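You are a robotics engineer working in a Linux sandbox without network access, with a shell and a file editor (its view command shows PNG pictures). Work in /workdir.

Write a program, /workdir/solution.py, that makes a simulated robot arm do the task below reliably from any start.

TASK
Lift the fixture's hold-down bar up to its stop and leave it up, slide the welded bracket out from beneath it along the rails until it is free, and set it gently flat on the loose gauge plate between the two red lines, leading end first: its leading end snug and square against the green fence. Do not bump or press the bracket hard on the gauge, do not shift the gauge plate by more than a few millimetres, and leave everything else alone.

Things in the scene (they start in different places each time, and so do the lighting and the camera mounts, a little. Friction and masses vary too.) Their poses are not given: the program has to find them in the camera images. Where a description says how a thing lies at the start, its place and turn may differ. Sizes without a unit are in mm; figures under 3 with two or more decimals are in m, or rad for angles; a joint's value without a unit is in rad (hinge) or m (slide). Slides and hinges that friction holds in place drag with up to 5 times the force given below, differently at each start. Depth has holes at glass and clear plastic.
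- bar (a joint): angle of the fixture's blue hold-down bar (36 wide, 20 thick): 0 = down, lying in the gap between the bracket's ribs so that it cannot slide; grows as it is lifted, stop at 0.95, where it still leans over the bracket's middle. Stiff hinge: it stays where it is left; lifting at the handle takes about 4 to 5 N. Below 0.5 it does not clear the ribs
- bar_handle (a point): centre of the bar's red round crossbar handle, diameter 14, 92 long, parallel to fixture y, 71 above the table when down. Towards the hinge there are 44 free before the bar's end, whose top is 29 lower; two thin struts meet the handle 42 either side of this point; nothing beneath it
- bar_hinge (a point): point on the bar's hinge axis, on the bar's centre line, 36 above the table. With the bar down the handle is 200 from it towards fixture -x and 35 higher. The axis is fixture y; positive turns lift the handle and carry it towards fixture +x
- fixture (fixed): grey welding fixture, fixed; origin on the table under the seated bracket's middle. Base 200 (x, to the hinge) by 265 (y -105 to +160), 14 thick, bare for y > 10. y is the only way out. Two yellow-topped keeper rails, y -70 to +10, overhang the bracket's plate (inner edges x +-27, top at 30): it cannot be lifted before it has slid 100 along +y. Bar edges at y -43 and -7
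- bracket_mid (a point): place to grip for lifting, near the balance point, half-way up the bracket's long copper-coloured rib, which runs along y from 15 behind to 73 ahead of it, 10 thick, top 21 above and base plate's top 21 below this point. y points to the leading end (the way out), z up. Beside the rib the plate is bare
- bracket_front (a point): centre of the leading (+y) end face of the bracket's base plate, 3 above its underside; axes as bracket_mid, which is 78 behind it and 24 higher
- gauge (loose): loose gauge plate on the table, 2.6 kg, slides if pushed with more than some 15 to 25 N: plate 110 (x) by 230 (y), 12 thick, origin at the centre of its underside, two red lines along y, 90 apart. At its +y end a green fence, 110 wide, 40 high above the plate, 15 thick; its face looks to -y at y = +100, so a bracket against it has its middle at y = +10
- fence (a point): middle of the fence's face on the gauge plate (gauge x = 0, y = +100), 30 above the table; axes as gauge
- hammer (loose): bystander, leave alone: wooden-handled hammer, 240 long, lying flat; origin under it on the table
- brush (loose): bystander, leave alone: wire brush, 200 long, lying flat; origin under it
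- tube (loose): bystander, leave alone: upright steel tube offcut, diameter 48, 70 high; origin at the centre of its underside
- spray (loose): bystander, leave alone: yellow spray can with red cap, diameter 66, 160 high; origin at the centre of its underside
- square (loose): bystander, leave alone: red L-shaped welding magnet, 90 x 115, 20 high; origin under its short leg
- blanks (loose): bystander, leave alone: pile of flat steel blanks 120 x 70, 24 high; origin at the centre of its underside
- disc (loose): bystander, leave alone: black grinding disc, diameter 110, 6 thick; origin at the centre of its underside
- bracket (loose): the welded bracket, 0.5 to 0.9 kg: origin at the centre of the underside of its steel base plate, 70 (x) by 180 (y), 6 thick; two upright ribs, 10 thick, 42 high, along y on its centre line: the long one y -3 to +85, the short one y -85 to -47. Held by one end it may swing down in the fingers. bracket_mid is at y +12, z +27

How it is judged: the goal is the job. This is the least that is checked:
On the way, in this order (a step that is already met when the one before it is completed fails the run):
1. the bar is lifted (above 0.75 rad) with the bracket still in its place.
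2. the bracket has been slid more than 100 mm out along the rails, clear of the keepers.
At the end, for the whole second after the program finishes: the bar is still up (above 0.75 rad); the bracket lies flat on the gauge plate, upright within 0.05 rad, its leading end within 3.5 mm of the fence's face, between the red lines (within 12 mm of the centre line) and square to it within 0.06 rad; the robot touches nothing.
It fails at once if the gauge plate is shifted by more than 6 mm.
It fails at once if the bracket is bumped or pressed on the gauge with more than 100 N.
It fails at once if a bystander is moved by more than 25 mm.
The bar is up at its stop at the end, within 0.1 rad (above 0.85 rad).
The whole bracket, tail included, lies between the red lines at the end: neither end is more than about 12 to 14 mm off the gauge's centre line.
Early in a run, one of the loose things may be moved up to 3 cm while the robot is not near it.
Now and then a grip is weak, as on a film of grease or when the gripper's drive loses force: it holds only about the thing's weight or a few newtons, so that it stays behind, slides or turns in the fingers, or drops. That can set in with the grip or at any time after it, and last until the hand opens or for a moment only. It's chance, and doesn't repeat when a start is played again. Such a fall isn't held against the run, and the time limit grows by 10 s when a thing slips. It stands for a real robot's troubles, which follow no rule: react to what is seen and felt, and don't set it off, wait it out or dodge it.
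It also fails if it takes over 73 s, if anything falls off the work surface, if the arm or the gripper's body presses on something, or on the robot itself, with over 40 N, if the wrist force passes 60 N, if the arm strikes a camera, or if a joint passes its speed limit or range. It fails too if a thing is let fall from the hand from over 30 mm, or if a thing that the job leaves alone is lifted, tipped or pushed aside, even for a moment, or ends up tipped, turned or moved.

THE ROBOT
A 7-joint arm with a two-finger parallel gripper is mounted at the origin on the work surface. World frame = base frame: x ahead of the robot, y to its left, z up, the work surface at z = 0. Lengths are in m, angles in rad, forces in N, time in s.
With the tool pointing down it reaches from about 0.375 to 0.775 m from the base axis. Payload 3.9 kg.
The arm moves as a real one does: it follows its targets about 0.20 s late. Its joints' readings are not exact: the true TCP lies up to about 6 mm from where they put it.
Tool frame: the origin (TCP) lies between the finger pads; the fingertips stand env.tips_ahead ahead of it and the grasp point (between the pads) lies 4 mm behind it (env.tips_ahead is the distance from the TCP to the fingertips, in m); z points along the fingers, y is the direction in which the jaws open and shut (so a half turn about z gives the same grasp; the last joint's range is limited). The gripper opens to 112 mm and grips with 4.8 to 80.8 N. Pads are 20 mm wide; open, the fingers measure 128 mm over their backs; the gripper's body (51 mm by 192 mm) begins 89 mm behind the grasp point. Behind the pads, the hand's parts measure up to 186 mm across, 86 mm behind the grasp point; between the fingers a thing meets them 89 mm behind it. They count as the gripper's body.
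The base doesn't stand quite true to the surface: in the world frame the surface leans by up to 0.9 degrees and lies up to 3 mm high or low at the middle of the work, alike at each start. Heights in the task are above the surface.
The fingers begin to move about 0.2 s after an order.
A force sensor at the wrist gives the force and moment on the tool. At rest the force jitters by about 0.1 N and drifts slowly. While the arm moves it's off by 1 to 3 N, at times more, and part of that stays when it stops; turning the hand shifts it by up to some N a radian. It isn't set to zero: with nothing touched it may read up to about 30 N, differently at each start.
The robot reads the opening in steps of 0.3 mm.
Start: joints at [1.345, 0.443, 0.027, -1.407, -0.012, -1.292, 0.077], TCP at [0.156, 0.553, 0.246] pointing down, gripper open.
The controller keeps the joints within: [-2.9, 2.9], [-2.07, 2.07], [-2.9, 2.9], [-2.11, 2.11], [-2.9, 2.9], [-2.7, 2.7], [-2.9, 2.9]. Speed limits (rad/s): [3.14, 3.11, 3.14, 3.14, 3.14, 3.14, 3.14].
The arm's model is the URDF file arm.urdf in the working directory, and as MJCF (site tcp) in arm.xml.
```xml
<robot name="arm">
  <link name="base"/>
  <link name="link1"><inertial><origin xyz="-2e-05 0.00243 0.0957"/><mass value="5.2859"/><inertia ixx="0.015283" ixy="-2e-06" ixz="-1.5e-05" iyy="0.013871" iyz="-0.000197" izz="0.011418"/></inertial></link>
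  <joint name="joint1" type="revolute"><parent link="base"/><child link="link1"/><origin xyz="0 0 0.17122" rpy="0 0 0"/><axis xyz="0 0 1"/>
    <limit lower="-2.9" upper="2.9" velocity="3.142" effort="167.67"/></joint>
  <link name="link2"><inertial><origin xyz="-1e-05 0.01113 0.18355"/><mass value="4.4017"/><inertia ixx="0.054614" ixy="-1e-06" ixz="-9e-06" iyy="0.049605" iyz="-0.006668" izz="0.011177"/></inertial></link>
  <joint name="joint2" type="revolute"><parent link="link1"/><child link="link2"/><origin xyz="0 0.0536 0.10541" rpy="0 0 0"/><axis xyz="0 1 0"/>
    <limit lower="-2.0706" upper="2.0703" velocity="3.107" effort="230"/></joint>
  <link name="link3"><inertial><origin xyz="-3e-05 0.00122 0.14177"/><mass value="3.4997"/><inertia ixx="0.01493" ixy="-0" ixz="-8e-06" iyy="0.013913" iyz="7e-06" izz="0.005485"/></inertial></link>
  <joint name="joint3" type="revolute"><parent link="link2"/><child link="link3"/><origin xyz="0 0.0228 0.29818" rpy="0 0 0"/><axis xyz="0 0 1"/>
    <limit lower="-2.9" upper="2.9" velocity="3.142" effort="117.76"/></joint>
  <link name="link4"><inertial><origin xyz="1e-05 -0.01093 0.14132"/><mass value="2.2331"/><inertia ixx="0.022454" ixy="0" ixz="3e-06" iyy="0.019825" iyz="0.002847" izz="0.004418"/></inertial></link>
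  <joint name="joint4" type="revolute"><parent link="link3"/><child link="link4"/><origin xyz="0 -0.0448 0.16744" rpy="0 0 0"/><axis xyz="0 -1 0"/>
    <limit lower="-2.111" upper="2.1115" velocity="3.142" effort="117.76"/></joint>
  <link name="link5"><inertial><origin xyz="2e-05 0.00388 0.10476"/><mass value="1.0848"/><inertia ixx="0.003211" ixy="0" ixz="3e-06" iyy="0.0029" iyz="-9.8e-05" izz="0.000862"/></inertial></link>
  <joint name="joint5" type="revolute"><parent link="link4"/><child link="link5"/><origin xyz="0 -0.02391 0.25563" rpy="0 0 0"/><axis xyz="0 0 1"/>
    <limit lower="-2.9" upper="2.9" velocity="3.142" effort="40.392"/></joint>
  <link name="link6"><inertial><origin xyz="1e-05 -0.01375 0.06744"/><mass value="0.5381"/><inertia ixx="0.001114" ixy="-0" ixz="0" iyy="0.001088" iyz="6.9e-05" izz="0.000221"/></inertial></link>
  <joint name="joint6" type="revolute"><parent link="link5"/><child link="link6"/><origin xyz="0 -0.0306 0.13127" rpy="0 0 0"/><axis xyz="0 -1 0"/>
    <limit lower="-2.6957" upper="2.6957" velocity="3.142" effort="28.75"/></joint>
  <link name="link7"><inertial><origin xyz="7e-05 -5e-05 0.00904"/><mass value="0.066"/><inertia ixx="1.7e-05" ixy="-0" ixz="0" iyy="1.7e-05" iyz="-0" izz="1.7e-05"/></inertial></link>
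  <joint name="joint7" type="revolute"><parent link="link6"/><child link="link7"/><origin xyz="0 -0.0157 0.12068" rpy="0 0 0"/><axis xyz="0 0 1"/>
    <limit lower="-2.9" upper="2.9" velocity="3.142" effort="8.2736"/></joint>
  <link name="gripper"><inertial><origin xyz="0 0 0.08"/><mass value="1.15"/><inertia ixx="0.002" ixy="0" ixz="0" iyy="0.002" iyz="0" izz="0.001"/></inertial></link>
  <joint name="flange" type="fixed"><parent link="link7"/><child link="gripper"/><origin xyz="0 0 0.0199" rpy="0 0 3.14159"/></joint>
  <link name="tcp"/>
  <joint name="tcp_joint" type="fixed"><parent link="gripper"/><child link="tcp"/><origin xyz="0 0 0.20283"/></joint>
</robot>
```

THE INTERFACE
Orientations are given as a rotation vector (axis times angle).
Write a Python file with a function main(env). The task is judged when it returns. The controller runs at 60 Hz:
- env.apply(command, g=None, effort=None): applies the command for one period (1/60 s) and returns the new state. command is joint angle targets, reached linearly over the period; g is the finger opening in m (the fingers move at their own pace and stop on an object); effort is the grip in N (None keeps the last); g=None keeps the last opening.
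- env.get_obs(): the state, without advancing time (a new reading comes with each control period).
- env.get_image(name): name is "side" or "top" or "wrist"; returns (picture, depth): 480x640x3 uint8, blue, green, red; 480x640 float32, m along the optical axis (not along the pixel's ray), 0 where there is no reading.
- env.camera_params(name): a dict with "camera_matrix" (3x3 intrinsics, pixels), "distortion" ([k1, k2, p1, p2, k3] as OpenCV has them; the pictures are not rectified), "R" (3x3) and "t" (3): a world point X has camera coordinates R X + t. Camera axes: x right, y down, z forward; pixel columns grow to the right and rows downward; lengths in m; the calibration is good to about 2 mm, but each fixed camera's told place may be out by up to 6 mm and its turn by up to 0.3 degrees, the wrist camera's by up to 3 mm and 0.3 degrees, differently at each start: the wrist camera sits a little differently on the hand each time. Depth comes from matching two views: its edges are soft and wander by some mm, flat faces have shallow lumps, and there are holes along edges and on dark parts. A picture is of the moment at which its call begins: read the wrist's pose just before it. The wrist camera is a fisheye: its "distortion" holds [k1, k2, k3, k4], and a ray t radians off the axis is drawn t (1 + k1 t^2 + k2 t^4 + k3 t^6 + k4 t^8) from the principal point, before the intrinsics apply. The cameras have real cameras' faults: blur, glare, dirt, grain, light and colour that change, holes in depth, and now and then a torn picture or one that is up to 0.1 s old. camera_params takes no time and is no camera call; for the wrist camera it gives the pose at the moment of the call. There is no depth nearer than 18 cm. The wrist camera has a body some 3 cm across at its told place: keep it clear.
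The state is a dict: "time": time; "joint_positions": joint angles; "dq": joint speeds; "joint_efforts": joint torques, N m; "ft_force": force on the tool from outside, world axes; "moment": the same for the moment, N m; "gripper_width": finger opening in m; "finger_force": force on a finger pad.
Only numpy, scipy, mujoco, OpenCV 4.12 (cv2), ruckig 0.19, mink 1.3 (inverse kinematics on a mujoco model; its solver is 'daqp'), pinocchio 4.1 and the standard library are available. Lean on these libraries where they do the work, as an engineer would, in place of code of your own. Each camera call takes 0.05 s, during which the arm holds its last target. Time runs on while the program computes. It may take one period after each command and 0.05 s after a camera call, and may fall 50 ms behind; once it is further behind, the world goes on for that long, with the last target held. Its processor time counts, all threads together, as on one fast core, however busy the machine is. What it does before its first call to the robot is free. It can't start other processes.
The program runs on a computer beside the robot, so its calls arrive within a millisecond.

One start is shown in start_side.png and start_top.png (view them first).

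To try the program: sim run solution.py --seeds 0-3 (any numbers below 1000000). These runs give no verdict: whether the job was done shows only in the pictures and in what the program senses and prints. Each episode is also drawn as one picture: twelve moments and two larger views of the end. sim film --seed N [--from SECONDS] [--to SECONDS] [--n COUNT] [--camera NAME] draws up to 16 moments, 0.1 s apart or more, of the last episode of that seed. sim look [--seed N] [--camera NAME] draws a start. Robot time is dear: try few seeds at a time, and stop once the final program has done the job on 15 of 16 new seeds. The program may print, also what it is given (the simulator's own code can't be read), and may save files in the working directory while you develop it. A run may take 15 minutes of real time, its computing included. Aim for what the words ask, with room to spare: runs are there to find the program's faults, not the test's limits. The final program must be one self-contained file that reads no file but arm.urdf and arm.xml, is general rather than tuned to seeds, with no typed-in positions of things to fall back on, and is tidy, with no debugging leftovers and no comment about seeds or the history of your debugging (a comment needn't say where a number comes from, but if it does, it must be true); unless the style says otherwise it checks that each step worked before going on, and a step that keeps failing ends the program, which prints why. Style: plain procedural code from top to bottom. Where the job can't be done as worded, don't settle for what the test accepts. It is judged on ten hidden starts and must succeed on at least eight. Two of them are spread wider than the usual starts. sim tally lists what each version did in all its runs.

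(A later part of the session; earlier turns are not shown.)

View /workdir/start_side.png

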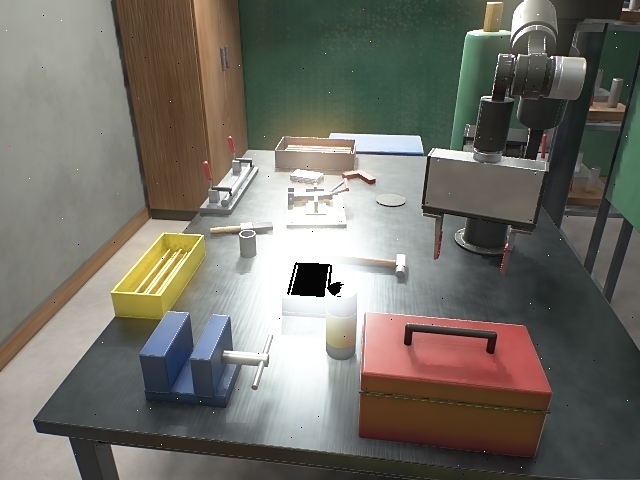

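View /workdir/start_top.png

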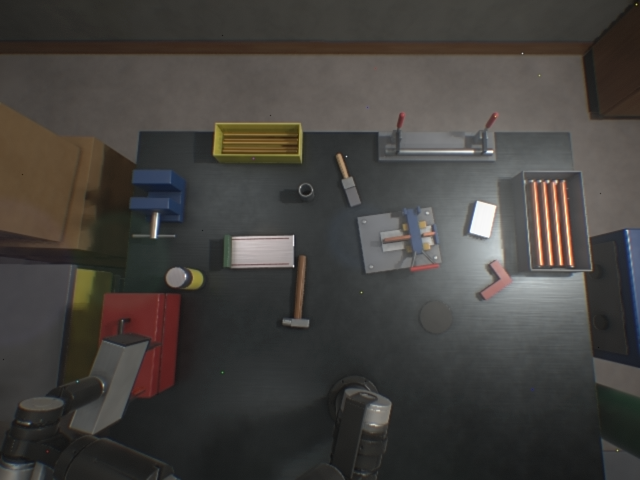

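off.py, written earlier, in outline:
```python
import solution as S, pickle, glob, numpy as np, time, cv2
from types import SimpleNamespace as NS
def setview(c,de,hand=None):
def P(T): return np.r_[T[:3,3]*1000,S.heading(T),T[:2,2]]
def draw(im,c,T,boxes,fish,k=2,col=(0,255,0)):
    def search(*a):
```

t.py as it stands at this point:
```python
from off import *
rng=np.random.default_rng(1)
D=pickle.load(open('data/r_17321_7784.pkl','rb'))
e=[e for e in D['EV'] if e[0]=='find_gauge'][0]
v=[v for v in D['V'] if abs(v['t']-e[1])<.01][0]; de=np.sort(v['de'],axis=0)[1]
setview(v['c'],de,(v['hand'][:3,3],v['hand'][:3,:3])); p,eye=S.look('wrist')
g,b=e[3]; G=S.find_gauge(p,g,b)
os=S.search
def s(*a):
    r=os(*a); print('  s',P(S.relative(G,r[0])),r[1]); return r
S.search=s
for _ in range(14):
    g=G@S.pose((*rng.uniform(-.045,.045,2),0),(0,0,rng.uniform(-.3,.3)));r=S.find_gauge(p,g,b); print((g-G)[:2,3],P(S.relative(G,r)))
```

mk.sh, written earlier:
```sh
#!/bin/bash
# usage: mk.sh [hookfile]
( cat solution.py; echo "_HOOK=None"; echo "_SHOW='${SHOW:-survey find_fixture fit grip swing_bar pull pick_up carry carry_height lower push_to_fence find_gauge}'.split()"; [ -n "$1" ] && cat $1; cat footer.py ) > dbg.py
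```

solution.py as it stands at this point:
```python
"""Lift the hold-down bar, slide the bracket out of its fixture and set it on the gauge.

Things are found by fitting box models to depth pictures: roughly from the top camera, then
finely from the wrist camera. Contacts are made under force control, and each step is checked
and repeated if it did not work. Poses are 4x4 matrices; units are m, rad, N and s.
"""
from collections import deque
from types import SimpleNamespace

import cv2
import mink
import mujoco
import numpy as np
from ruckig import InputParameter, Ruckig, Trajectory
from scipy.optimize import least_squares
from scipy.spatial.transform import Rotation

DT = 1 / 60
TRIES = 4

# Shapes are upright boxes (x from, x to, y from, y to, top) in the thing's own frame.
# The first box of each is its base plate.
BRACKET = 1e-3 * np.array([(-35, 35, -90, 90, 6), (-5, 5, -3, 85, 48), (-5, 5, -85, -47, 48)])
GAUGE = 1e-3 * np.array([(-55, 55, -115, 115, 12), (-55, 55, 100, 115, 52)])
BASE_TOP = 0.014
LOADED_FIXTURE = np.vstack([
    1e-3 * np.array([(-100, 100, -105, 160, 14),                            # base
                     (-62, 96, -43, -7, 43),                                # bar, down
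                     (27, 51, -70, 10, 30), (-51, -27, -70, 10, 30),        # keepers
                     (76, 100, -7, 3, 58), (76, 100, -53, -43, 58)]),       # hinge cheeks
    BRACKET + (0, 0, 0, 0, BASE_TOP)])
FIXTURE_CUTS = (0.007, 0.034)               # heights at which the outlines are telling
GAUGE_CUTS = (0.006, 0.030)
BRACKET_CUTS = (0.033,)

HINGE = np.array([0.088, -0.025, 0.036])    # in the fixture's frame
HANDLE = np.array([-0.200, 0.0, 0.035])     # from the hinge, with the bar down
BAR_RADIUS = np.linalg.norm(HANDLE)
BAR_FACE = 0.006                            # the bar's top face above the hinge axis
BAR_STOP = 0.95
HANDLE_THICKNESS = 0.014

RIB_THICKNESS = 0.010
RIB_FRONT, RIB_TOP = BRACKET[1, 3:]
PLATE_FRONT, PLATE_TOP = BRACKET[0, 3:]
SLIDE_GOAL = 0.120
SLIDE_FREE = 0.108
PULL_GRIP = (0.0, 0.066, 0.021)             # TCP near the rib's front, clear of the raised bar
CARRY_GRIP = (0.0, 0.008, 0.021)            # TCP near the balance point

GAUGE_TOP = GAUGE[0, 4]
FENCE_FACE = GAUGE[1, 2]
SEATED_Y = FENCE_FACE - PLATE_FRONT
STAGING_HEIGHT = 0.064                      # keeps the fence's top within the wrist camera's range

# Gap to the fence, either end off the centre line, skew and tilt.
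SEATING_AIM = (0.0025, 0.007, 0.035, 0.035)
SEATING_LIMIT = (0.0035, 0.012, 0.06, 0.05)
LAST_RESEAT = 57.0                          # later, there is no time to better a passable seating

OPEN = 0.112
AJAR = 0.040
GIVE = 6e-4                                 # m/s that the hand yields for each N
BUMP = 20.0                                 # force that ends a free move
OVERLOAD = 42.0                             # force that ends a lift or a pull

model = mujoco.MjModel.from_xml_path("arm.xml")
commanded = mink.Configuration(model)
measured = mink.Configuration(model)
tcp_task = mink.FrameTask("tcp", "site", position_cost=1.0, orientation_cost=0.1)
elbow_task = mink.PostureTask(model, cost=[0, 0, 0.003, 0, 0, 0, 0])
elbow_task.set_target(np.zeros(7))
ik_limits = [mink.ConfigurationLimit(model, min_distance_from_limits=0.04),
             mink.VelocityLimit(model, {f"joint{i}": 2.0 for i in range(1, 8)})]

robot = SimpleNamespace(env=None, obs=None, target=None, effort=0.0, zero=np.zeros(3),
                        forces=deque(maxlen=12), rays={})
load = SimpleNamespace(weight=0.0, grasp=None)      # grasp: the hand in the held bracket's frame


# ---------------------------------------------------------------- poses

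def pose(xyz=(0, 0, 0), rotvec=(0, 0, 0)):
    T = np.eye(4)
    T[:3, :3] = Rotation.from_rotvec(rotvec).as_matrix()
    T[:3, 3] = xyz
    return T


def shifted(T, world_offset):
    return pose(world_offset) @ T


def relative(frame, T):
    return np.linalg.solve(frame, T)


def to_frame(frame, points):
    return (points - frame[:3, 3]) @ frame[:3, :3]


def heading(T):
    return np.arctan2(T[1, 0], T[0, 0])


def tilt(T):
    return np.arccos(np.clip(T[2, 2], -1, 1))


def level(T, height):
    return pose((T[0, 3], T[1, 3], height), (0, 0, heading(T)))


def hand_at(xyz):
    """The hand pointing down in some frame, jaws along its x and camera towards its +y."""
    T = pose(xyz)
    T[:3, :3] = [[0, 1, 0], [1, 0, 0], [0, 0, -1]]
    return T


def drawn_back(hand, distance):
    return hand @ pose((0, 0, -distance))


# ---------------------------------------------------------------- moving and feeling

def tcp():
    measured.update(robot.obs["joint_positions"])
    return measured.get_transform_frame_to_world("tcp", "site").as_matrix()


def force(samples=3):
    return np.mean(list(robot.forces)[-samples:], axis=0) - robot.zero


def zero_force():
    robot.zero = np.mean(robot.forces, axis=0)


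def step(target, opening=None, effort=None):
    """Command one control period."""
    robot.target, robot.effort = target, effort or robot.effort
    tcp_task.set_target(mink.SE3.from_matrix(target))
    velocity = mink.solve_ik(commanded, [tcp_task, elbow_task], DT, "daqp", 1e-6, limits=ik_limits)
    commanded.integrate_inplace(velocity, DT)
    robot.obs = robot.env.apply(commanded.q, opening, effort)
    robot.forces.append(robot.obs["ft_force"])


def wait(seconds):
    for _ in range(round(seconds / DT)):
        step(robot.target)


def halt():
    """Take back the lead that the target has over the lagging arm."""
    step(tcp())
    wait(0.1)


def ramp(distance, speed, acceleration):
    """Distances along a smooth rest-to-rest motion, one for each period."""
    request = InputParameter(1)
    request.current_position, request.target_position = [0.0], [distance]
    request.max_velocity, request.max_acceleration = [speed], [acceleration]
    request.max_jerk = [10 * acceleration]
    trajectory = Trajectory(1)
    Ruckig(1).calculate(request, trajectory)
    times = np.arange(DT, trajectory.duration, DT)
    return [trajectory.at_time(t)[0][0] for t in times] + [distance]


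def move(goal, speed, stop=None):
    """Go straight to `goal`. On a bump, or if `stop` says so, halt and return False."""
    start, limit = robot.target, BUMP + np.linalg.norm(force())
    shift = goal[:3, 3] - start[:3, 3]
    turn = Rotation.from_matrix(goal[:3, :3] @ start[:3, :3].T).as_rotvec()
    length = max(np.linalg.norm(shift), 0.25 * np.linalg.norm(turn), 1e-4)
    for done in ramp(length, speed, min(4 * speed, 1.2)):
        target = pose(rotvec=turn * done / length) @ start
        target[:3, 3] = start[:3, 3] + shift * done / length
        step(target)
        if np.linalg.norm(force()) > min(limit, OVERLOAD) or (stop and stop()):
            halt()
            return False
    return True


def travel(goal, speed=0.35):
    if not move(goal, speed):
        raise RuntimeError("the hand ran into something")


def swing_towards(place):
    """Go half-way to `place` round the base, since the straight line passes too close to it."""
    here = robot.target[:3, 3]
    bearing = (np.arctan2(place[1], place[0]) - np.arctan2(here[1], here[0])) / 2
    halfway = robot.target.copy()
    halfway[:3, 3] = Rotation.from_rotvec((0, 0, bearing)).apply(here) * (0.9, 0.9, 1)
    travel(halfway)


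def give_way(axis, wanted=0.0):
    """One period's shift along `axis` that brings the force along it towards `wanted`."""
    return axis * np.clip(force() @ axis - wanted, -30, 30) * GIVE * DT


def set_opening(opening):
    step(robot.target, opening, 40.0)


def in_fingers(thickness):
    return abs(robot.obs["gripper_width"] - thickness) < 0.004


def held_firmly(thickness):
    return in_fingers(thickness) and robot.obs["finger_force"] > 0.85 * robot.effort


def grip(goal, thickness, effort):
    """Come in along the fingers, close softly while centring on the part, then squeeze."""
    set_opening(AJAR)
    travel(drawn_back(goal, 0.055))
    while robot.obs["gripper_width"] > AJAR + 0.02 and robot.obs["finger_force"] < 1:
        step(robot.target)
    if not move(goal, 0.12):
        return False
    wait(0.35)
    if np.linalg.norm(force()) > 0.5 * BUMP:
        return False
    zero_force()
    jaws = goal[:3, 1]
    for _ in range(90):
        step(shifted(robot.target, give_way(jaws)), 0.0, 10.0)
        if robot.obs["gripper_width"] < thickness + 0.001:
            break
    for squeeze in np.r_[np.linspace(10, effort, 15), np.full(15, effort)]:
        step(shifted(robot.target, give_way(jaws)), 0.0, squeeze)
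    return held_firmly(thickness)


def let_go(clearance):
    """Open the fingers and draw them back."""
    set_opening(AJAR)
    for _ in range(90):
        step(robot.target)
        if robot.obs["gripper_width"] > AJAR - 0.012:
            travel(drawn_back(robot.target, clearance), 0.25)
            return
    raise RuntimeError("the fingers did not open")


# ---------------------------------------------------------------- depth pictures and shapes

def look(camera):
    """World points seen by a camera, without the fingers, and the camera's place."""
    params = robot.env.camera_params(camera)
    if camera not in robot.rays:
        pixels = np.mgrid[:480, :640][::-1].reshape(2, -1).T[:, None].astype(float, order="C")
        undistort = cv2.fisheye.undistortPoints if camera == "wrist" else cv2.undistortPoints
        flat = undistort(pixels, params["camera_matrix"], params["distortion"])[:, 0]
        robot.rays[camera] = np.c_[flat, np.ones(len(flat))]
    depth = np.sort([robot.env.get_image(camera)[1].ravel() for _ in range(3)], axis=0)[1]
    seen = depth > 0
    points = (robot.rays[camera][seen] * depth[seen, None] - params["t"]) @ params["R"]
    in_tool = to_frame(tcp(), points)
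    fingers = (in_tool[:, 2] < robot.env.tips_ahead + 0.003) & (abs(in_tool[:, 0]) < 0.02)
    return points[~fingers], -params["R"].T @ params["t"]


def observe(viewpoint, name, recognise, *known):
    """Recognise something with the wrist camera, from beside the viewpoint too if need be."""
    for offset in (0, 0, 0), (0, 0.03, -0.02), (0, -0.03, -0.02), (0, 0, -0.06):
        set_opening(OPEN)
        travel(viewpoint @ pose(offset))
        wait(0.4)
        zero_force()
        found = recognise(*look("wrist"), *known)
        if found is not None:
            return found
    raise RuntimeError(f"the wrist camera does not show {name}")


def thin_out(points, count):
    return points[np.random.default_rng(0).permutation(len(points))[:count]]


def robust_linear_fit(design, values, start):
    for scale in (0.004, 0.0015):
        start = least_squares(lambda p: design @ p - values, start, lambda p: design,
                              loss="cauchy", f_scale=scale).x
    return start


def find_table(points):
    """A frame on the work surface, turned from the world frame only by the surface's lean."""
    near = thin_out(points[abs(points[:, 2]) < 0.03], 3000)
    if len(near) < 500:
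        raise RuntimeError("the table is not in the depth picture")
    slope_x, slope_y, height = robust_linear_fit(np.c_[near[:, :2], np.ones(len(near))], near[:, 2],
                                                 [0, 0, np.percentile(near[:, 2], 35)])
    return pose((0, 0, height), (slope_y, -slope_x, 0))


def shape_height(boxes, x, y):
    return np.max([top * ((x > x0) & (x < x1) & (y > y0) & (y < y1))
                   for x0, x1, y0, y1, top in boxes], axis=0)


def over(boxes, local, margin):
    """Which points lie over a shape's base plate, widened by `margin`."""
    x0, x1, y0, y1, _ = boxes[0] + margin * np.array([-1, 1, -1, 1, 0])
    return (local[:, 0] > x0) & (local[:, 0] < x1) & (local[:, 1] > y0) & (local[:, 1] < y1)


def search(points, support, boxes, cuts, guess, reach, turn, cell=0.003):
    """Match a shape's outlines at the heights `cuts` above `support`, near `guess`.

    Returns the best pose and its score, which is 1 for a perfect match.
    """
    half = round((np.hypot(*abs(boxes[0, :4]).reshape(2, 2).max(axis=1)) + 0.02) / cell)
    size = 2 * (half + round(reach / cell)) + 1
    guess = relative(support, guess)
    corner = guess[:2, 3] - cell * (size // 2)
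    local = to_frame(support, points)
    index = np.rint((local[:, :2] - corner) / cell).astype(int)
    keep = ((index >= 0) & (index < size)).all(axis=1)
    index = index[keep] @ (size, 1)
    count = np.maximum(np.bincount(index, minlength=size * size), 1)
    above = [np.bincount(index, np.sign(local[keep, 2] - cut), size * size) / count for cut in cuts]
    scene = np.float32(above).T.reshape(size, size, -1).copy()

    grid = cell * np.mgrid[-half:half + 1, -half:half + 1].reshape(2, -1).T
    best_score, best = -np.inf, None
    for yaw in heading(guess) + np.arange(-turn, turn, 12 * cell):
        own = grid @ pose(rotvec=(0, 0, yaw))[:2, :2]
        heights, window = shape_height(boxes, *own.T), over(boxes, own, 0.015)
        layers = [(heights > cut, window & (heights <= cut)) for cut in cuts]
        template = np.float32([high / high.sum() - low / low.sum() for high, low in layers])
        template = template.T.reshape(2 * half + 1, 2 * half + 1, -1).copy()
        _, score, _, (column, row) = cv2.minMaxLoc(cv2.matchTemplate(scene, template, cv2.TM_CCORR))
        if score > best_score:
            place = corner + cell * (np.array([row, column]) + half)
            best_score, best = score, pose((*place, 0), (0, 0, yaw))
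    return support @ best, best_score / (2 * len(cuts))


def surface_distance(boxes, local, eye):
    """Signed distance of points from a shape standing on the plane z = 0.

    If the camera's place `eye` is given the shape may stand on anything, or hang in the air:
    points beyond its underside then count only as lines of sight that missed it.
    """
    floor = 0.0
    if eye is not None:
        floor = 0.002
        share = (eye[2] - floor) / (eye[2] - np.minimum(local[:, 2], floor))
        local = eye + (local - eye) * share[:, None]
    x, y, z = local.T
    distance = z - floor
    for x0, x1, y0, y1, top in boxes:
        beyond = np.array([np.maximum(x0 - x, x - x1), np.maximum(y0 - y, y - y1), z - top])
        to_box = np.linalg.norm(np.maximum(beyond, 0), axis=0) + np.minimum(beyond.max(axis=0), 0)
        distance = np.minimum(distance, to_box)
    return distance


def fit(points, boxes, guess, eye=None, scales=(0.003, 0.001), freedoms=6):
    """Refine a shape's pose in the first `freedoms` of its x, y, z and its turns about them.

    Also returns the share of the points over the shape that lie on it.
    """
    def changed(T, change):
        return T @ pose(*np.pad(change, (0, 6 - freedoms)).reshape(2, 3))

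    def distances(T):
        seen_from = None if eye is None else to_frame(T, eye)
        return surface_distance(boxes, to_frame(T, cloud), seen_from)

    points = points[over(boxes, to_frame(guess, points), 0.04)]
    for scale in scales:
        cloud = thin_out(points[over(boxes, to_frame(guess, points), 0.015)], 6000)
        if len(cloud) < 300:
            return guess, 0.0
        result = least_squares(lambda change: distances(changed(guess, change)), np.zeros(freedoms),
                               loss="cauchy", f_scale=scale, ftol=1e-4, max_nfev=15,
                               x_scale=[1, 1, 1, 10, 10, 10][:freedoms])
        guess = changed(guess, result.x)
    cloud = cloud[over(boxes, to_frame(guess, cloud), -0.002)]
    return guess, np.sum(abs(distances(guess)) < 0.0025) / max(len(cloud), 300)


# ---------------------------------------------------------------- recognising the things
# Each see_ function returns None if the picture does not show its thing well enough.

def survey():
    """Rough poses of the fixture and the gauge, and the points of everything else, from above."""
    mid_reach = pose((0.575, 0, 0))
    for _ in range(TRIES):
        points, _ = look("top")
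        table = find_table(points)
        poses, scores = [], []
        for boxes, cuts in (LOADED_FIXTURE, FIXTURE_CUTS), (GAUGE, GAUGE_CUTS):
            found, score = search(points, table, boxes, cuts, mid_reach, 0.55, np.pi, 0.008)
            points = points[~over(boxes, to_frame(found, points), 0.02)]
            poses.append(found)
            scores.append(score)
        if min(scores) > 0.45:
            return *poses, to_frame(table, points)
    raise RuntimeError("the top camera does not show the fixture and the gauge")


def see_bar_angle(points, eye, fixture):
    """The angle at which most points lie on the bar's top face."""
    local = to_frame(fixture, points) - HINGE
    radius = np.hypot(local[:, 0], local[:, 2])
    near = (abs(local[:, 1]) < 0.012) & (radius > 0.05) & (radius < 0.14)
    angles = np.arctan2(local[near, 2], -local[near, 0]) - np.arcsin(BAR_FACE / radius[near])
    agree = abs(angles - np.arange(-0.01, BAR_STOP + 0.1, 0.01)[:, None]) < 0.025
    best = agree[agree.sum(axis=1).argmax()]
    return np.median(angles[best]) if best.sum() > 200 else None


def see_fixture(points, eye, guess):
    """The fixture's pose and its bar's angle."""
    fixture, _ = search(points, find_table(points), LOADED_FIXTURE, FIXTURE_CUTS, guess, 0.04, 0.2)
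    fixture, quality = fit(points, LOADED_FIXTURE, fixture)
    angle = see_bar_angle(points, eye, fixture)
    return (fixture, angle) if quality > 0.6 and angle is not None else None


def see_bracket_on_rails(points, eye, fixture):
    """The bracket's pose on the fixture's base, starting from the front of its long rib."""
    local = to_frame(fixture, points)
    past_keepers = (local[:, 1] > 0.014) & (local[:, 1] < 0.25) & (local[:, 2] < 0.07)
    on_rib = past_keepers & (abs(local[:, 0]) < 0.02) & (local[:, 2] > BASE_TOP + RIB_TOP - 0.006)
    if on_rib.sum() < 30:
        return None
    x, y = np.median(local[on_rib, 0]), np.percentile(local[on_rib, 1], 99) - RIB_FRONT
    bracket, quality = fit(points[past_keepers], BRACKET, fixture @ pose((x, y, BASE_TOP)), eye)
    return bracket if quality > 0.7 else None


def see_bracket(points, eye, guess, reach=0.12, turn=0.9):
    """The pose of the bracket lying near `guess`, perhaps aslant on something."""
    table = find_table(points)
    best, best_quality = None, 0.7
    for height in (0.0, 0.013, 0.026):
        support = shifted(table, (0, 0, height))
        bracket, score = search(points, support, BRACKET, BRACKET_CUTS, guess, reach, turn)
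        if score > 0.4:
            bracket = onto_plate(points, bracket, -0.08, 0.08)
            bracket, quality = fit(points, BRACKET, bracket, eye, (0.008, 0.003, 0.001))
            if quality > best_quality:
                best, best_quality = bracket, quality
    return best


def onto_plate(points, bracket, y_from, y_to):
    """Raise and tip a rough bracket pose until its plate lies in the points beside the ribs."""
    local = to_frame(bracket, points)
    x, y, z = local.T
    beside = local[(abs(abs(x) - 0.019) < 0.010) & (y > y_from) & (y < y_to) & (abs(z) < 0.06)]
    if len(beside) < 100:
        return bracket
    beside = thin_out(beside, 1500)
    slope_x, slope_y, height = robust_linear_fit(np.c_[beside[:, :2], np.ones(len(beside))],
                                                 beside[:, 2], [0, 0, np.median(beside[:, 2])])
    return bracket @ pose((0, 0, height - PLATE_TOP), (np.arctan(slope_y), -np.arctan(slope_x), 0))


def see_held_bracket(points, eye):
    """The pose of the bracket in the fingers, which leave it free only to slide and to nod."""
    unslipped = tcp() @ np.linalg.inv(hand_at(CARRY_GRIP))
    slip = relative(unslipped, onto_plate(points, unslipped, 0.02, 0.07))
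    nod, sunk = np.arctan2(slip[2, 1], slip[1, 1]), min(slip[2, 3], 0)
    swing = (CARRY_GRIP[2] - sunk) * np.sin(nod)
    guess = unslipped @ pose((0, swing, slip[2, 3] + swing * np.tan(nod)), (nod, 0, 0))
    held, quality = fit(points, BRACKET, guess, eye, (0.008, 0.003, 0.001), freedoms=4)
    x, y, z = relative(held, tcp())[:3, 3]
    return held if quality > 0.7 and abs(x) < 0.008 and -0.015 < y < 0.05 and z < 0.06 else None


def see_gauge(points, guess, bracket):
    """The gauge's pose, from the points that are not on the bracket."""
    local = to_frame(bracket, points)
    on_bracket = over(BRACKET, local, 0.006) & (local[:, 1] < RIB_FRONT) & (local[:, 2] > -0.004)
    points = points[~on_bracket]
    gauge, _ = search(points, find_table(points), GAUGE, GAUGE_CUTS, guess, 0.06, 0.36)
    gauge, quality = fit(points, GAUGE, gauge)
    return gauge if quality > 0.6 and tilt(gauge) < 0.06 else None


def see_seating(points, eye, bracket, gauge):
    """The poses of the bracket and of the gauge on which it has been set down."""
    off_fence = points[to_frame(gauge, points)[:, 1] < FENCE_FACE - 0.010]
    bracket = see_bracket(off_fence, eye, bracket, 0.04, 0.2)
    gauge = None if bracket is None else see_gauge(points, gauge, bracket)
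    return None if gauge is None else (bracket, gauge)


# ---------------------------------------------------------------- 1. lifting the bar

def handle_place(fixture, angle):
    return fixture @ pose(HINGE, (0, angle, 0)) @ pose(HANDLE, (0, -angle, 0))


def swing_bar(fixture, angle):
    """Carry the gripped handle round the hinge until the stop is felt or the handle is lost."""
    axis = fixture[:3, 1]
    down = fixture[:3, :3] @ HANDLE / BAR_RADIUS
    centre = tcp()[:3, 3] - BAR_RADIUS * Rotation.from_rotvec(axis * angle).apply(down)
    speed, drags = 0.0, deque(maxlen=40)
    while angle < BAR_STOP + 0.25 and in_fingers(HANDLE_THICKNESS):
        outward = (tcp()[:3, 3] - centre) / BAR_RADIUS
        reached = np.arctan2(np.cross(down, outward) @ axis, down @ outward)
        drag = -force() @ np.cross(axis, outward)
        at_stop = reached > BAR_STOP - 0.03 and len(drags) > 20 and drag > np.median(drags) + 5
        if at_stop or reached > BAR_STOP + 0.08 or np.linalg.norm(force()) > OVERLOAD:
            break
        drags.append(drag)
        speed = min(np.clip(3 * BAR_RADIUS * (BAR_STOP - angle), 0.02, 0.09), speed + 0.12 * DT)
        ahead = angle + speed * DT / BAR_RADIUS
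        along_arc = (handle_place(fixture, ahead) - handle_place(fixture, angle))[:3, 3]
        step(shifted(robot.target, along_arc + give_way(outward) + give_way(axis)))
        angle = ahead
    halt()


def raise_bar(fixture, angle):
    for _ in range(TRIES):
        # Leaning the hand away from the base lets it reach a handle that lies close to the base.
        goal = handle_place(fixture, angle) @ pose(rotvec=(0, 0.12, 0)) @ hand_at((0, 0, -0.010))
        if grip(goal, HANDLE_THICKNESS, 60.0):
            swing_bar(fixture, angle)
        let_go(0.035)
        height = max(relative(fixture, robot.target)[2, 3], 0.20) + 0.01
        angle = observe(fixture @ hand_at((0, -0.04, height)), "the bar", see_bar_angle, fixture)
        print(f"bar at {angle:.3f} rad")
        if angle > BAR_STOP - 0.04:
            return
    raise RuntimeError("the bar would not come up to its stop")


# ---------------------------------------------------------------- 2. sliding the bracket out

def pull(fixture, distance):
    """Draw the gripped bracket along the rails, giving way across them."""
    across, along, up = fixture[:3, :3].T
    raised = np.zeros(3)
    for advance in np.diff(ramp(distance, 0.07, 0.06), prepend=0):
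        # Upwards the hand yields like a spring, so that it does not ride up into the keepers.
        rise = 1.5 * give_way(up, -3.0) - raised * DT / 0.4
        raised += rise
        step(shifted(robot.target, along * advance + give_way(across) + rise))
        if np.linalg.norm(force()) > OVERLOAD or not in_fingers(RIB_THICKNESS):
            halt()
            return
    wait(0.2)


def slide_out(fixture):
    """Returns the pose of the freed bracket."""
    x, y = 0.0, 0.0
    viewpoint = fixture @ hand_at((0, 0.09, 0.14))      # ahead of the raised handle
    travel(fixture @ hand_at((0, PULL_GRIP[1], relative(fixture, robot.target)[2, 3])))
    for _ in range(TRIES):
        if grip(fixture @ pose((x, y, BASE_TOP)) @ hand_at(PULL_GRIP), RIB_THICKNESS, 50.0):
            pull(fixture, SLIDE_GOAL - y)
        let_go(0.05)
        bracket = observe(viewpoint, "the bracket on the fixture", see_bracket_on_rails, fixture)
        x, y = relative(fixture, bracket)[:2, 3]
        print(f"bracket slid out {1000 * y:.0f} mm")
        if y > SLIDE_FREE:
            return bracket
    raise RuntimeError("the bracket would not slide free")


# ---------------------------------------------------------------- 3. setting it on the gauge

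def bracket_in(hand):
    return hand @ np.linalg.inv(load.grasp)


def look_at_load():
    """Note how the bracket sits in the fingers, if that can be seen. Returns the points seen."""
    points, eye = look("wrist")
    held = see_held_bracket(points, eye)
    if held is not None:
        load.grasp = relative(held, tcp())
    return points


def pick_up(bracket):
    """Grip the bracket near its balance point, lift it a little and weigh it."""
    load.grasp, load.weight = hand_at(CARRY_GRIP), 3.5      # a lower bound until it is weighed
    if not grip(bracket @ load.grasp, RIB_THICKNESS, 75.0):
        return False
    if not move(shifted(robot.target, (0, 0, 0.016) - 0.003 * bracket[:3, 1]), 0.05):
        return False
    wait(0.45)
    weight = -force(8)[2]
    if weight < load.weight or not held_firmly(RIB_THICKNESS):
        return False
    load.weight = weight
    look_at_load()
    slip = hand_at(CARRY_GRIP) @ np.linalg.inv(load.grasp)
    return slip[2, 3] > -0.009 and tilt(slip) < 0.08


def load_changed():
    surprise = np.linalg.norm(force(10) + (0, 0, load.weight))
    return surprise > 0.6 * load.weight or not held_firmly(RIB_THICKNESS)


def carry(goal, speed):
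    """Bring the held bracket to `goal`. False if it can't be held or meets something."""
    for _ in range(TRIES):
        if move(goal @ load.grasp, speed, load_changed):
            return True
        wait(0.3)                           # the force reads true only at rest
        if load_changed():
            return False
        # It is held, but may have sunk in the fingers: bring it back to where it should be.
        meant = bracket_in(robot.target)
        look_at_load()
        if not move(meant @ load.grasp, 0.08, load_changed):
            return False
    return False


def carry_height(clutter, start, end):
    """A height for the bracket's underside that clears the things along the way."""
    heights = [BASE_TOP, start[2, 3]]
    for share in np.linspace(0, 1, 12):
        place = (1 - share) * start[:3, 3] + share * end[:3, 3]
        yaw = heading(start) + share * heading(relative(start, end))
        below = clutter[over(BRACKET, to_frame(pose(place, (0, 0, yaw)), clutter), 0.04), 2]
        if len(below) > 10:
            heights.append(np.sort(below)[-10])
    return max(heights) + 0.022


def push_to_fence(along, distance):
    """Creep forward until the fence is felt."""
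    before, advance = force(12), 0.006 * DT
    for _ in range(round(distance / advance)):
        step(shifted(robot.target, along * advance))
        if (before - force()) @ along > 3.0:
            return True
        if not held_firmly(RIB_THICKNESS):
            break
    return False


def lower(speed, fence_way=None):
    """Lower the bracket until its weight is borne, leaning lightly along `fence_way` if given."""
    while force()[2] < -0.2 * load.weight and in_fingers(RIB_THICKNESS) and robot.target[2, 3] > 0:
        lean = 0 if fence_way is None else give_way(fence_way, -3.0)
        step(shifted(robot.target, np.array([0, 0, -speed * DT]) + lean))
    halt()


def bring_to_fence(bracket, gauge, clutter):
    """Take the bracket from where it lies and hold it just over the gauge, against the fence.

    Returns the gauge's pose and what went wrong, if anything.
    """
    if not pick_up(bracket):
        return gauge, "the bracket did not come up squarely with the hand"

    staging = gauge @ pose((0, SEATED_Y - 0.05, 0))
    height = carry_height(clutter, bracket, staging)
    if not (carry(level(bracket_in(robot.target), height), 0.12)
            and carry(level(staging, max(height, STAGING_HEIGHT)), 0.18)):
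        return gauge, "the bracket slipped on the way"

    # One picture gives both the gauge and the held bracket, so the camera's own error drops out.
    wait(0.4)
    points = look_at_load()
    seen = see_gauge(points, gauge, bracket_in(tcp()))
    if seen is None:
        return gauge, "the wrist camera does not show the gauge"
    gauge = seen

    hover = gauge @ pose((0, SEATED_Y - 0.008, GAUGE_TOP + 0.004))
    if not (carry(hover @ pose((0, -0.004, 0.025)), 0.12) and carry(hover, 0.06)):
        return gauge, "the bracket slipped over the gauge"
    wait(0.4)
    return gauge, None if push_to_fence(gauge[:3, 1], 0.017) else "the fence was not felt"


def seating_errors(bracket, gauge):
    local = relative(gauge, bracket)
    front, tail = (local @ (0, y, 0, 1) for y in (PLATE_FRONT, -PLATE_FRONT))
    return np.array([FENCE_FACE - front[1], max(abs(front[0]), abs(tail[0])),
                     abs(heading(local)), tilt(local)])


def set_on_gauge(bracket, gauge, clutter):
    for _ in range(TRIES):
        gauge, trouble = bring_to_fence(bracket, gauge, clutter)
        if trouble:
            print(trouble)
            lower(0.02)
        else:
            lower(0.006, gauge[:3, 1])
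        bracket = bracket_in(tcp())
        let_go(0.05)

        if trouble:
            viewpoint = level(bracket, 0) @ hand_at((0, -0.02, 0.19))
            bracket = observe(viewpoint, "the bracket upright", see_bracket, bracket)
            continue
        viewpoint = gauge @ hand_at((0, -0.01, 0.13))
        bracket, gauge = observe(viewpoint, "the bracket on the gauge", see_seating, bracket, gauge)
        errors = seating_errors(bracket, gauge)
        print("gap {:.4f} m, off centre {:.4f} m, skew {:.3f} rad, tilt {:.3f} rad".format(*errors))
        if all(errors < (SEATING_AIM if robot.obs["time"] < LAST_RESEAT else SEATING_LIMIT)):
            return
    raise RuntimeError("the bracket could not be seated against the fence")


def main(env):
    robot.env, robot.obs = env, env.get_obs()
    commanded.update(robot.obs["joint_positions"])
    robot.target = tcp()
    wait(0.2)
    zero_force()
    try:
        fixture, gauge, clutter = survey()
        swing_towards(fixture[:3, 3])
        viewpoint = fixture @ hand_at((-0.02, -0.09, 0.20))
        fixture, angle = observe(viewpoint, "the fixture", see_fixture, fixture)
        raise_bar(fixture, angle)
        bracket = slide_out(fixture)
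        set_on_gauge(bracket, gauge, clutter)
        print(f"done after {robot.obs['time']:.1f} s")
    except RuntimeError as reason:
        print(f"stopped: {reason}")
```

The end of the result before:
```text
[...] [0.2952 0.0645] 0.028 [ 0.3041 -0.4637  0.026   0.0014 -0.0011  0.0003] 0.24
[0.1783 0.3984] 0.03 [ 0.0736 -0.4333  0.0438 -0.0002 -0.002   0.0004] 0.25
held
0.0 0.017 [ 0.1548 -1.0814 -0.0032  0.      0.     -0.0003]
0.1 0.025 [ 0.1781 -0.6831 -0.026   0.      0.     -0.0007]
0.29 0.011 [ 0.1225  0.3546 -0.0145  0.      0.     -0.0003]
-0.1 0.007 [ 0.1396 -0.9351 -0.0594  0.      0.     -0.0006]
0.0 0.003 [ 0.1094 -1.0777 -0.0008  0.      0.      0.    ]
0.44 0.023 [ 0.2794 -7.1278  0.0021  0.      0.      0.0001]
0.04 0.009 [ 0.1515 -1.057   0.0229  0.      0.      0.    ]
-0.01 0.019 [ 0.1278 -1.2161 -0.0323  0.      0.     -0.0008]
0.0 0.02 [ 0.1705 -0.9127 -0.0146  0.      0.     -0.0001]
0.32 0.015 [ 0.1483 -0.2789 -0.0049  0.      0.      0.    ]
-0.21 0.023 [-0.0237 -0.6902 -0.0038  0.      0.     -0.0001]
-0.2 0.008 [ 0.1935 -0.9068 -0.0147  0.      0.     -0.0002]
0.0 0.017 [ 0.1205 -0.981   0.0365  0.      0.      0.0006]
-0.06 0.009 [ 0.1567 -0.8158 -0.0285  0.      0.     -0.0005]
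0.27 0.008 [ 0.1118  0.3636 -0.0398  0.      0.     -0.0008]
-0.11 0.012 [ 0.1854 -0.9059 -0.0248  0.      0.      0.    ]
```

```bash
cd /workdir; python3 - <<'E'
s=open('solution.py').read()
a='''    while robot.obs["gripper_width"] > AJAR + 0.02 and robot.obs["finger_force"] < 1:
        step(robot.target)
'''
assert a in s
open('solution.py','w').write(s.replace(a,''))
E
( cat solution.py; cat <<'E'
def main(env):
    robot.env, robot.obs = env, env.get_obs()
    points,_=look("top"); table=find_table(points); out=''
    for boxes,cuts in (LOADED_FIXTURE,FIXTURE_CUTS),(GAUGE,GAUGE_CUTS):
        f,s=search(points,table,boxes,cuts,pose((.575,0,0)),.55,np.pi,.008)
        points=points[~over(boxes,to_frame(f,points),.02)]
        f2,s2=search(points,table,boxes,cuts,pose((.575,0,0)),.55,np.pi,.008)
        out+=f'| {f[0,3]:.2f} {f[1,3]:.2f} {heading(f):.2f} score {s:.2f} next {s2:.2f} '
    print(out)
E
) > sv.py; sim run sv.py --seeds 100-123 | grep '|'
cat > reach.py <<'E'
import solution as S, numpy as np
from types import SimpleNamespace as NS
q0=np.array([1.345,.443,.027,-1.407,-.012,-1.292,.077]); log=[]
def apply(q,g,e):
    log.append((q.copy(),S.robot.target)); return dict(joint_positions=q,ft_force=np.zeros(3),gripper_width=.04,finger_force=0,time=0)
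for fx,fy,fa,gx,gy,ga in [(.44,-.12,.3,.42,.2,-.7),(.44,-.1,-.4,.42,.2,.7),(.42,-.36,.4,.42,.4,.7),(.42,-.36,-.4,.62,.4,-.7),(.66,-.34,.4,.64,.38,.7),(.66,-.1,-.4,.64,.2,-.7)]:
    log.clear(); S.robot.env=NS(apply=apply); S.robot.obs=dict(joint_positions=q0); S.commanded.update(q0); S.robot.target=S.tcp(); S.wait(.2)
    F=S.pose((fx,fy,0),(0,0,fa)); G=S.pose((gx,gy,0),(0,0,ga)); H=S.hand_at
    S.swing_towards(F[:3,3]); res=[]
    hp=lambda a:S.handle_place(F,a)@S.pose(rotvec=(0,.12,0))@H((0,0,-.01))
    for T in [F@H((-.02,-.09,.2)),hp(0),hp(.5),hp(.95),F@H((0,-.04,.255)),F@H((0,.066,.035)),F@H((0,.186,.035)),F@H((0,.128,.06)),G@H((0,-.032,.085)),G@H((0,.018,.033)),G@H((0,-.01,.13))]:
        S.travel(T); S.wait(.1); E=S.relative(T,S.tcp()); res.append(f'{np.linalg.norm(E[:3,3])*1000:.0f}/{S.tilt(E):.2f}')
    Q=np.array([l[0] for l in log]); print(res,'vmax',(abs(np.diff(Q,axis=0)).max()*60).round(2),abs(Q).max(0).round(2))
E
python3 reach.py
```

```text
    | 0.61 -0.15 -0.17 score 0.75 next 0.47 | 0.55 0.22 -0.26 score 0.78 next 0.54 
    | 0.52 -0.14 0.03 score 0.77 next 0.47 | 0.57 0.18 -0.17 score 0.81 next 0.54 
    | 0.52 -0.26 -0.17 score 0.75 next 0.48 | 0.46 0.38 -0.07 score 0.79 next 0.54 
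    | 0.50 -0.18 0.12 score 0.78 next 0.47 | 0.45 0.38 0.41 score 0.81 next 0.59 
    | 0.54 -0.18 -0.17 score 0.77 next 0.48 | 0.56 0.20 0.03 score 0.82 next 0.55 
    | 0.55 -0.21 0.03 score 0.74 next 0.49 | 0.58 0.29 -0.17 score 0.78 next 0.51 
    | 0.58 -0.21 0.03 score 0.76 next 0.48 | 0.55 0.31 0.03 score 0.75 next 0.54 
    | 0.58 -0.20 0.12 score 0.73 next 0.46 | 0.56 0.20 -0.45 score 0.76 next 0.56 
    | 0.54 -0.08 0.03 score 0.77 next 0.47 | 0.46 0.30 0.22 score 0.77 next 0.56 
    | 0.58 -0.26 0.03 score 0.75 next 0.47 | 0.54 0.18 -0.45 score 0.80 next 0.55 
    | 0.51 -0.17 0.03 score 0.76 next 0.46 | 0.48 0.39 0.03 score 0.80 next 0.53 
    | 0.54 -0.15 0.12 score 0.76 next 0.47 | 0.47 0.24 0.22 score 0.73 next 0.56 
    | 0.59 -0.12 0.22 score 0.78 next 0.47 | 0.49 0.20 -0.45 score 0.79 next 0.52 
    | 0.51 -0.19 0.03 score 0.72 next 0.49 | 0.58 0.28 -0.26 score 0.78 next 0.55 
    | 0.47 -0.25 0.03 score 0.74 next 0.48 | 0.49 0.21 -0.07 score 0.80 next 0.53 
    | 0.54 -0.13 0.12 score 0.76 next 0.47 | 0.60 0.28 0.22 score 0.78 next 0.55 
    | 0.49 -0.25 0.22 score 0.75 next 0.47 | 0.61 0.27 0.12 score 0.82 next 0.54 
    | 0.56 -0.15 -0.07 score 0.76 next 0.47 | 0.53 0.34 0.03 score 0.76 next 0.54 
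    | 0.51 -0.23 -0.17 score 0.73 next 0.46 | 0.55 0.11 -0.17 score 0.77 next 0.57 
    | 0.58 -0.15 -0.07 score 0.79 next 0.48 | 0.62 0.19 0.03 score 0.79 next 0.56 
    | 0.57 -0.24 0.12 score 0.73 next 0.47 | 0.54 0.17 0.12 score 0.80 next 0.55 
    | 0.54 -0.03 0.03 score 0.75 next 0.48 | 0.57 0.34 0.31 score 0.82 next 0.55 
    | 0.61 -0.10 -0.07 score 0.76 next 0.46 | 0.61 0.24 0.22 score 0.80 next 0.51 
    | 0.48 -0.30 -0.07 score 0.76 next 0.47 | 0.58 0.18 -0.07 score 0.76 next 0.53 
['0/0.00', '0/0.00', '0/0.00', '0/0.00', '0/0.00', '0/0.00', '0/0.00', '0/0.00', '0/0.00', '0/0.00', '0/0.00'] vmax 2.0 [1.36 0.53 0.43 2.07 0.37 1.29 2.23]
['0/0.00', '0/0.00', '0/0.00', '0/0.00', '0/0.00', '0/0.00', '0/0.00', '0/0.00', '0/0.00', '0/0.00', '0/0.00'] vmax 2.0 [1.36 0.58 0.54 2.07 0.38 1.29 1.81]
['0/0.00', '0/0.00', '0/0.00', '0/0.00', '0/0.00', '0/0.00', '0/0.00', '0/0.00', '0/0.00', '0/0.00', '0/0.00'] vmax 2.0 [1.36 0.68 0.36 2.07 0.3  1.33 2.71]
['0/0.00', '0/0.00', '0/0.00', '0/0.00', '0/0.00', '0/0.00', '0/0.00', '0/0.00', '0/0.00', '0/0.00', '0/0.00'] vmax 0.87 [1.36 1.02 0.   1.88 0.05 1.34 1.97]
['0/0.00', '0/0.00', '0/0.00', '0/0.00', '0/0.00', '0/0.00', '0/0.00', '0/0.00', '0/0.00', '0/0.00', '0/0.00'] vmax 1.72 [1.36 1.12 0.   1.66 0.1  1.76 2.49]
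['0/0.00', '0/0.00', '0/0.00', '0/0.00', '0/0.00', '0/0.00', '0/0.00', '0/0.00', '0/0.00', '0/0.00', '0/0.00'] vmax 1.1 [1.36 0.97 0.   1.63 0.04 1.52 1.39]
```

```bash
cd /workdir; cat > t.py <<'E'
from off import *
for f in sorted(glob.glob('data/r_*'))[2:12]:
    D=pickle.load(open(f,'rb')); v=D['V'][0]; de=np.sort(v['de'],axis=0)[1]
    setview(v['c'],de); p,_=S.look('top'); tb=S.find_table(p); fx,g,cl=S.survey()
    out=''
    l=S.to_frame(g,p); hole=S.over(S.GAUGE,l,0)&(l[:,1]<.09)
    q=p[~hole&~S.over(S.LOADED_FIXTURE,S.to_frame(fx,p),.02)]
    for i in range(3):
        r,s=S.search(q,tb,S.GAUGE,S.GAUGE_CUTS,S.pose((.575,0,0)),.55,np.pi,.008); out+=f'{P(r)[[0,1,3]].round(1)} {s:.2f} '
        q=q[~S.over(S.GAUGE,S.to_frame(r,q),.02)]
    print(P(g)[:2].round(),out)
E
OMP_NUM_THREADS=1 python3 t.py
```

```text
[575. 264.] [ 887.  -256.    -0.1] 0.54 [879.  392.   -0.1] 0.51 [ 631.  -528.    -2.4] 0.45 
[463. 360.] [ 879.  -248.    -0.1] 0.58 [863. 312.  -3.] 0.53 [ 415.  -528.    -2.4] 0.49 
[527. 272.] [ 879.  -264.    -0.1] 0.55 [871.  384.   -0.1] 0.50 [ 511.  -472.     3.1] 0.49 
[527. 272.] [ 887.  -264.    -0.1] 0.53 [ 407.  -520.    -2.5] 0.49 [879.  384.   -0.1] 0.48 
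[583. 264.] [ 887.  -352.     3.1] 0.53 [ 575. -496.   -3.] 0.49 [879.  383.9  -0.1] 0.47 
[471. 376.] [ 879.  -256.    -0.1] 0.57 [871.  384.   -0.1] 0.51 [ 559.  -472.     3.1] 0.50 
[527. 272.] [ 887.  -264.    -0.1] 0.53 [ 407.  -520.    -2.5] 0.49 [879.  384.   -0.1] 0.48 
[471. 376.] [ 879.  -256.    -0.1] 0.57 [871.  384.   -0.1] 0.51 [ 559.  -472.     3.1] 0.50 
[575. 264.] [ 887.  -256.    -0.1] 0.54 [879.  392.   -0.1] 0.51 [ 631.  -528.    -2.4] 0.45 
[527. 272.] [ 879.  -264.    -0.1] 0.55 [871.  384.   -0.1] 0.50 [ 511.  -472.     3.1] 0.49
```

```bash
cd /workdir; python3 - <<'E'
s=open('solution.py').read()
def R(a,b):
    global s
    assert a in s,a
    s=s.replace(a,b)
R("""    size = 2 * (half + round(reach / cell)) + 1
""","""    size = 2 * (half + np.rint(np.broadcast_to(reach, 2) / cell).astype(int)) + 1
""")
R("""    index = index[keep] @ (size, 1)
    count = np.maximum(np.bincount(index, minlength=size * size), 1)
    above = [np.bincount(index, np.sign(local[keep, 2] - cut), size * size) / count for cut in cuts]
    scene = np.float32(above).T.reshape(size, size, -1).copy()
""","""    index, z = index[keep] @ (size[1], 1), local[keep, 2]
    count = np.maximum(np.bincount(index, minlength=size.prod()), 1)
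    above = [np.bincount(index, np.sign(z - cut), size.prod()) / count for cut in cuts]
    scene = np.float32(above).T.reshape(*size, -1).copy()
""")
R("    mid_reach = pose((0.575, 0, 0))\n","    middle, reach = pose((0.55, 0, 0)), (0.23, 0.55)    # the table within the arm's reach\n")
R("cuts, mid_reach, 0.55, np.pi","cuts, middle, reach, np.pi")
R("min(scores) > 0.45","min(scores) > 0.5")
open('solution.py','w').write(s)
E
export SHOW="swing_bar pull pick_up carry push_to_fence see_held_bracket"; ./mk.sh;  sim run dbg.py --seeds 2,9,10,11,12,13 > o.txt; cat o.txt
```

```text
seed 2: ran (38.45 s, 0.83 s of it while the program computed)
  peaks (forces smoothed over 0.04 s; joint_speed as a share of its limit): {'wrist_N': 20.07, 'joint_speed': 0.26}
  printed:
      [  8.0- 11.6] swing_bar pk18 -> None
    bar at 0.951 rad
      [ 17.2- 20.4] pull pk22 -> None
    bracket slid out 121 mm
      [ 26.5- 26.5] see_held_bracket pk0 -> [ 487.363 -173.427   28.65    -0.164    0.008   -0.001]
      [ 22.5- 26.5] pick_up pk10 -> True
      [ 26.5- 27.1] carry pk10 -> True
      [ 27.1- 29.7] carry pk10 -> True
      [ 30.1- 30.1] see_held_bracket pk0 -> [519.444 231.953  64.015  -0.166  -0.     -0.   ]
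      [ 30.1- 31.1] carry pk10 -> True
      [ 31.1- 31.9] carry pk10 -> True
      [ 32.3- 33.6] push_to_fence pk9 -> True
    gap 0.0000 m, off centre 0.0013 m, skew 0.002 rad, tilt 0.002 rad
    done after 36.7 s
    data/r_18238_5091.pkl
seed 9: ran (38.04 s, 0.82 s of it while the program computed)
  peaks (forces smoothed over 0.04 s; joint_speed as a share of its limit): {'wrist_N': 23.85, 'joint_speed': 0.31}
  printed:
      [  7.6- 11.3] swing_bar pk17 -> None
    bar at 0.943 rad
      [ 17.0- 20.1] pull pk27 -> None
    bracket slid out 122 mm
      [ 26.3- 26.3] see_held_bracket pk0 -> [509.594 -35.668  30.      0.115   0.012  -0.004]
      [ 22.2- 26.3] pick_up pk6 -> True
      [ 26.3- 26.8] carry pk7 -> True
      [ 26.8- 29.1] carry pk7 -> True
      [ 29.6- 29.6] see_held_bracket pk0 -> [467.4   311.225  64.163  -0.07   -0.001   0.   ]
      [ 29.6- 30.6] carry pk6 -> True
      [ 30.6- 31.4] carry pk6 -> True
      [ 31.8- 33.1] push_to_fence pk6 -> True
    gap -0.0007 m, off centre 0.0029 m, skew 0.003 rad, tilt 0.002 rad
    done after 36.3 s
    data/r_18241_5093.pkl
seed 10: ran (38.06 s, 0.81 s of it while the program computed)
  peaks (forces smoothed over 0.04 s; joint_speed as a share of its limit): {'wrist_N': 13.99, 'joint_speed': 0.24}
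  printed:
      [  7.7- 11.2] swing_bar pk16 -> None
    bar at 0.943 rad
      [ 16.8- 20.0] pull pk7 -> None
    bracket slid out 118 mm
      [ 26.1- 26.1] see_held_bracket pk0 -> [598.716 -85.436  27.408  -0.12    0.014  -0.003]
      [ 22.1- 26.1] pick_up pk8 -> True
      [ 26.1- 26.7] carry pk7 -> True
      [ 26.7- 29.1] carry pk8 -> True
      [ 29.5- 29.5] see_held_bracket pk0 -> [551.345 272.042  64.014  -0.166   0.      0.   ]
      [ 29.5- 30.5] carry pk8 -> True
      [ 30.5- 31.3] carry pk8 -> True
      [ 31.7- 33.0] push_to_fence pk7 -> True
    gap -0.0011 m, off centre 0.0004 m, skew 0.004 rad, tilt 0.002 rad
    done after 36.3 s
    data/r_18241_5094.pkl
seed 11: ran (38.58 s, 0.8 s of it while the program computed)
  peaks (forces smoothed over 0.04 s; joint_speed as a share of its limit): {'wrist_N': 18.59, 'joint_speed': 0.25}
  printed:
      [  7.9- 11.4] swing_bar pk18 -> None
    bar at 0.952 rad
      [ 17.1- 20.3] pull pk20 -> None
    bracket slid out 121 mm
      [ 26.4- 26.4] see_held_bracket pk0 -> [ 534.728 -147.379   27.75    -0.191    0.008    0.   ]
      [ 22.4- 26.4] pick_up pk10 -> True
      [ 26.4- 27.1] carry pk10 -> True
      [ 27.1- 30.0] carry pk11 -> True
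      [ 30.4- 30.4] see_held_bracket pk0 -> [450.603 296.958  64.05    0.314   0.     -0.001]
      [ 30.4- 31.4] carry pk9 -> True
      [ 31.4- 32.1] carry pk9 -> True
      [ 32.5- 33.8] push_to_fence pk9 -> True
    gap -0.0001 m, off centre 0.0017 m, skew 0.002 rad, tilt 0.001 rad
    done after 36.9 s
    data/r_18240_5092.pkl
seed 12: ran (37.75 s, 0.78 s of it while the program computed)
  peaks (forces smoothed over 0.04 s; joint_speed as a share of its limit): {'wrist_N': 17.05, 'joint_speed': 0.26}
  printed:
      [  7.8- 11.3] swing_bar pk18 -> None
    bar at 0.947 rad
      [ 17.0- 20.1] pull pk16 -> None
    bracket slid out 118 mm
      [ 26.3- 26.3] see_held_bracket pk0 -> [521.886 -82.301  31.122  -0.126   0.015  -0.001]
      [ 22.2- 26.3] pick_up pk6 -> True
      [ 26.3- 26.8] carry pk6 -> True
      [ 26.8- 28.8] carry pk7 -> True
      [ 29.2- 29.2] see_held_bracket pk0 -> [590.927 207.303  64.102   0.026  -0.      0.   ]
      [ 29.2- 30.2] carry pk6 -> True
      [ 30.2- 31.0] carry pk7 -> True
      [ 31.4- 32.8] push_to_fence pk6 -> True
    gap -0.0004 m, off centre 0.0009 m, skew 0.006 rad, tilt 0.001 rad
    done after 36.0 s
    data/r_18277_9494.pkl
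seed 13: ran (37.43 s, 0.79 s of it while the program computed)
  peaks (forces smoothed over 0.04 s; joint_speed as a share of its limit): {'wrist_N': 18.03, 'joint_speed': 0.26}
  printed:
      [  7.5- 10.9] swing_bar pk19 -> None
    bar at 0.950 rad
      [ 16.5- 19.7] pull pk8 -> None
    bracket slid out 121 mm
      [ 25.8- 25.8] see_held_bracket pk0 -> [633.031  38.557  28.18   -0.1     0.009  -0.002]
      [ 21.8- 25.8] pick_up pk7 -> True
      [ 25.8- 26.6] carry pk6 -> True
      [ 26.6- 28.7] carry pk8 -> True
      [ 29.1- 29.1] see_held_bracket pk0 -> [495.546 312.076  65.391   0.217  -0.002  -0.001]
      [ 29.1- 30.0] carry pk6 -> True
      [ 30.0- 30.8] carry pk6 -> True
      [ 31.2- 32.6] push_to_fence pk6 -> True
    gap 0.0001 m, off centre 0.0004 m, skew 0.001 rad, tilt 0.000 rad
    done after 35.7 s
    data/r_18278_9680.pkl
seed 2 drawn, picture: /workdir/pics/film_51_2.png
seed 9 drawn, picture: /workdir/pics/film_51_9.png
seed 10 drawn, picture: /workdir/pics/film_51_10.png
seed 11 drawn, picture: /workdir/pics/film_51_11.png
seed 12 drawn, picture: /workdir/pics/film_51_12.png
seed 13 drawn, picture: /workdir/pics/film_51_13.png
6 run
```

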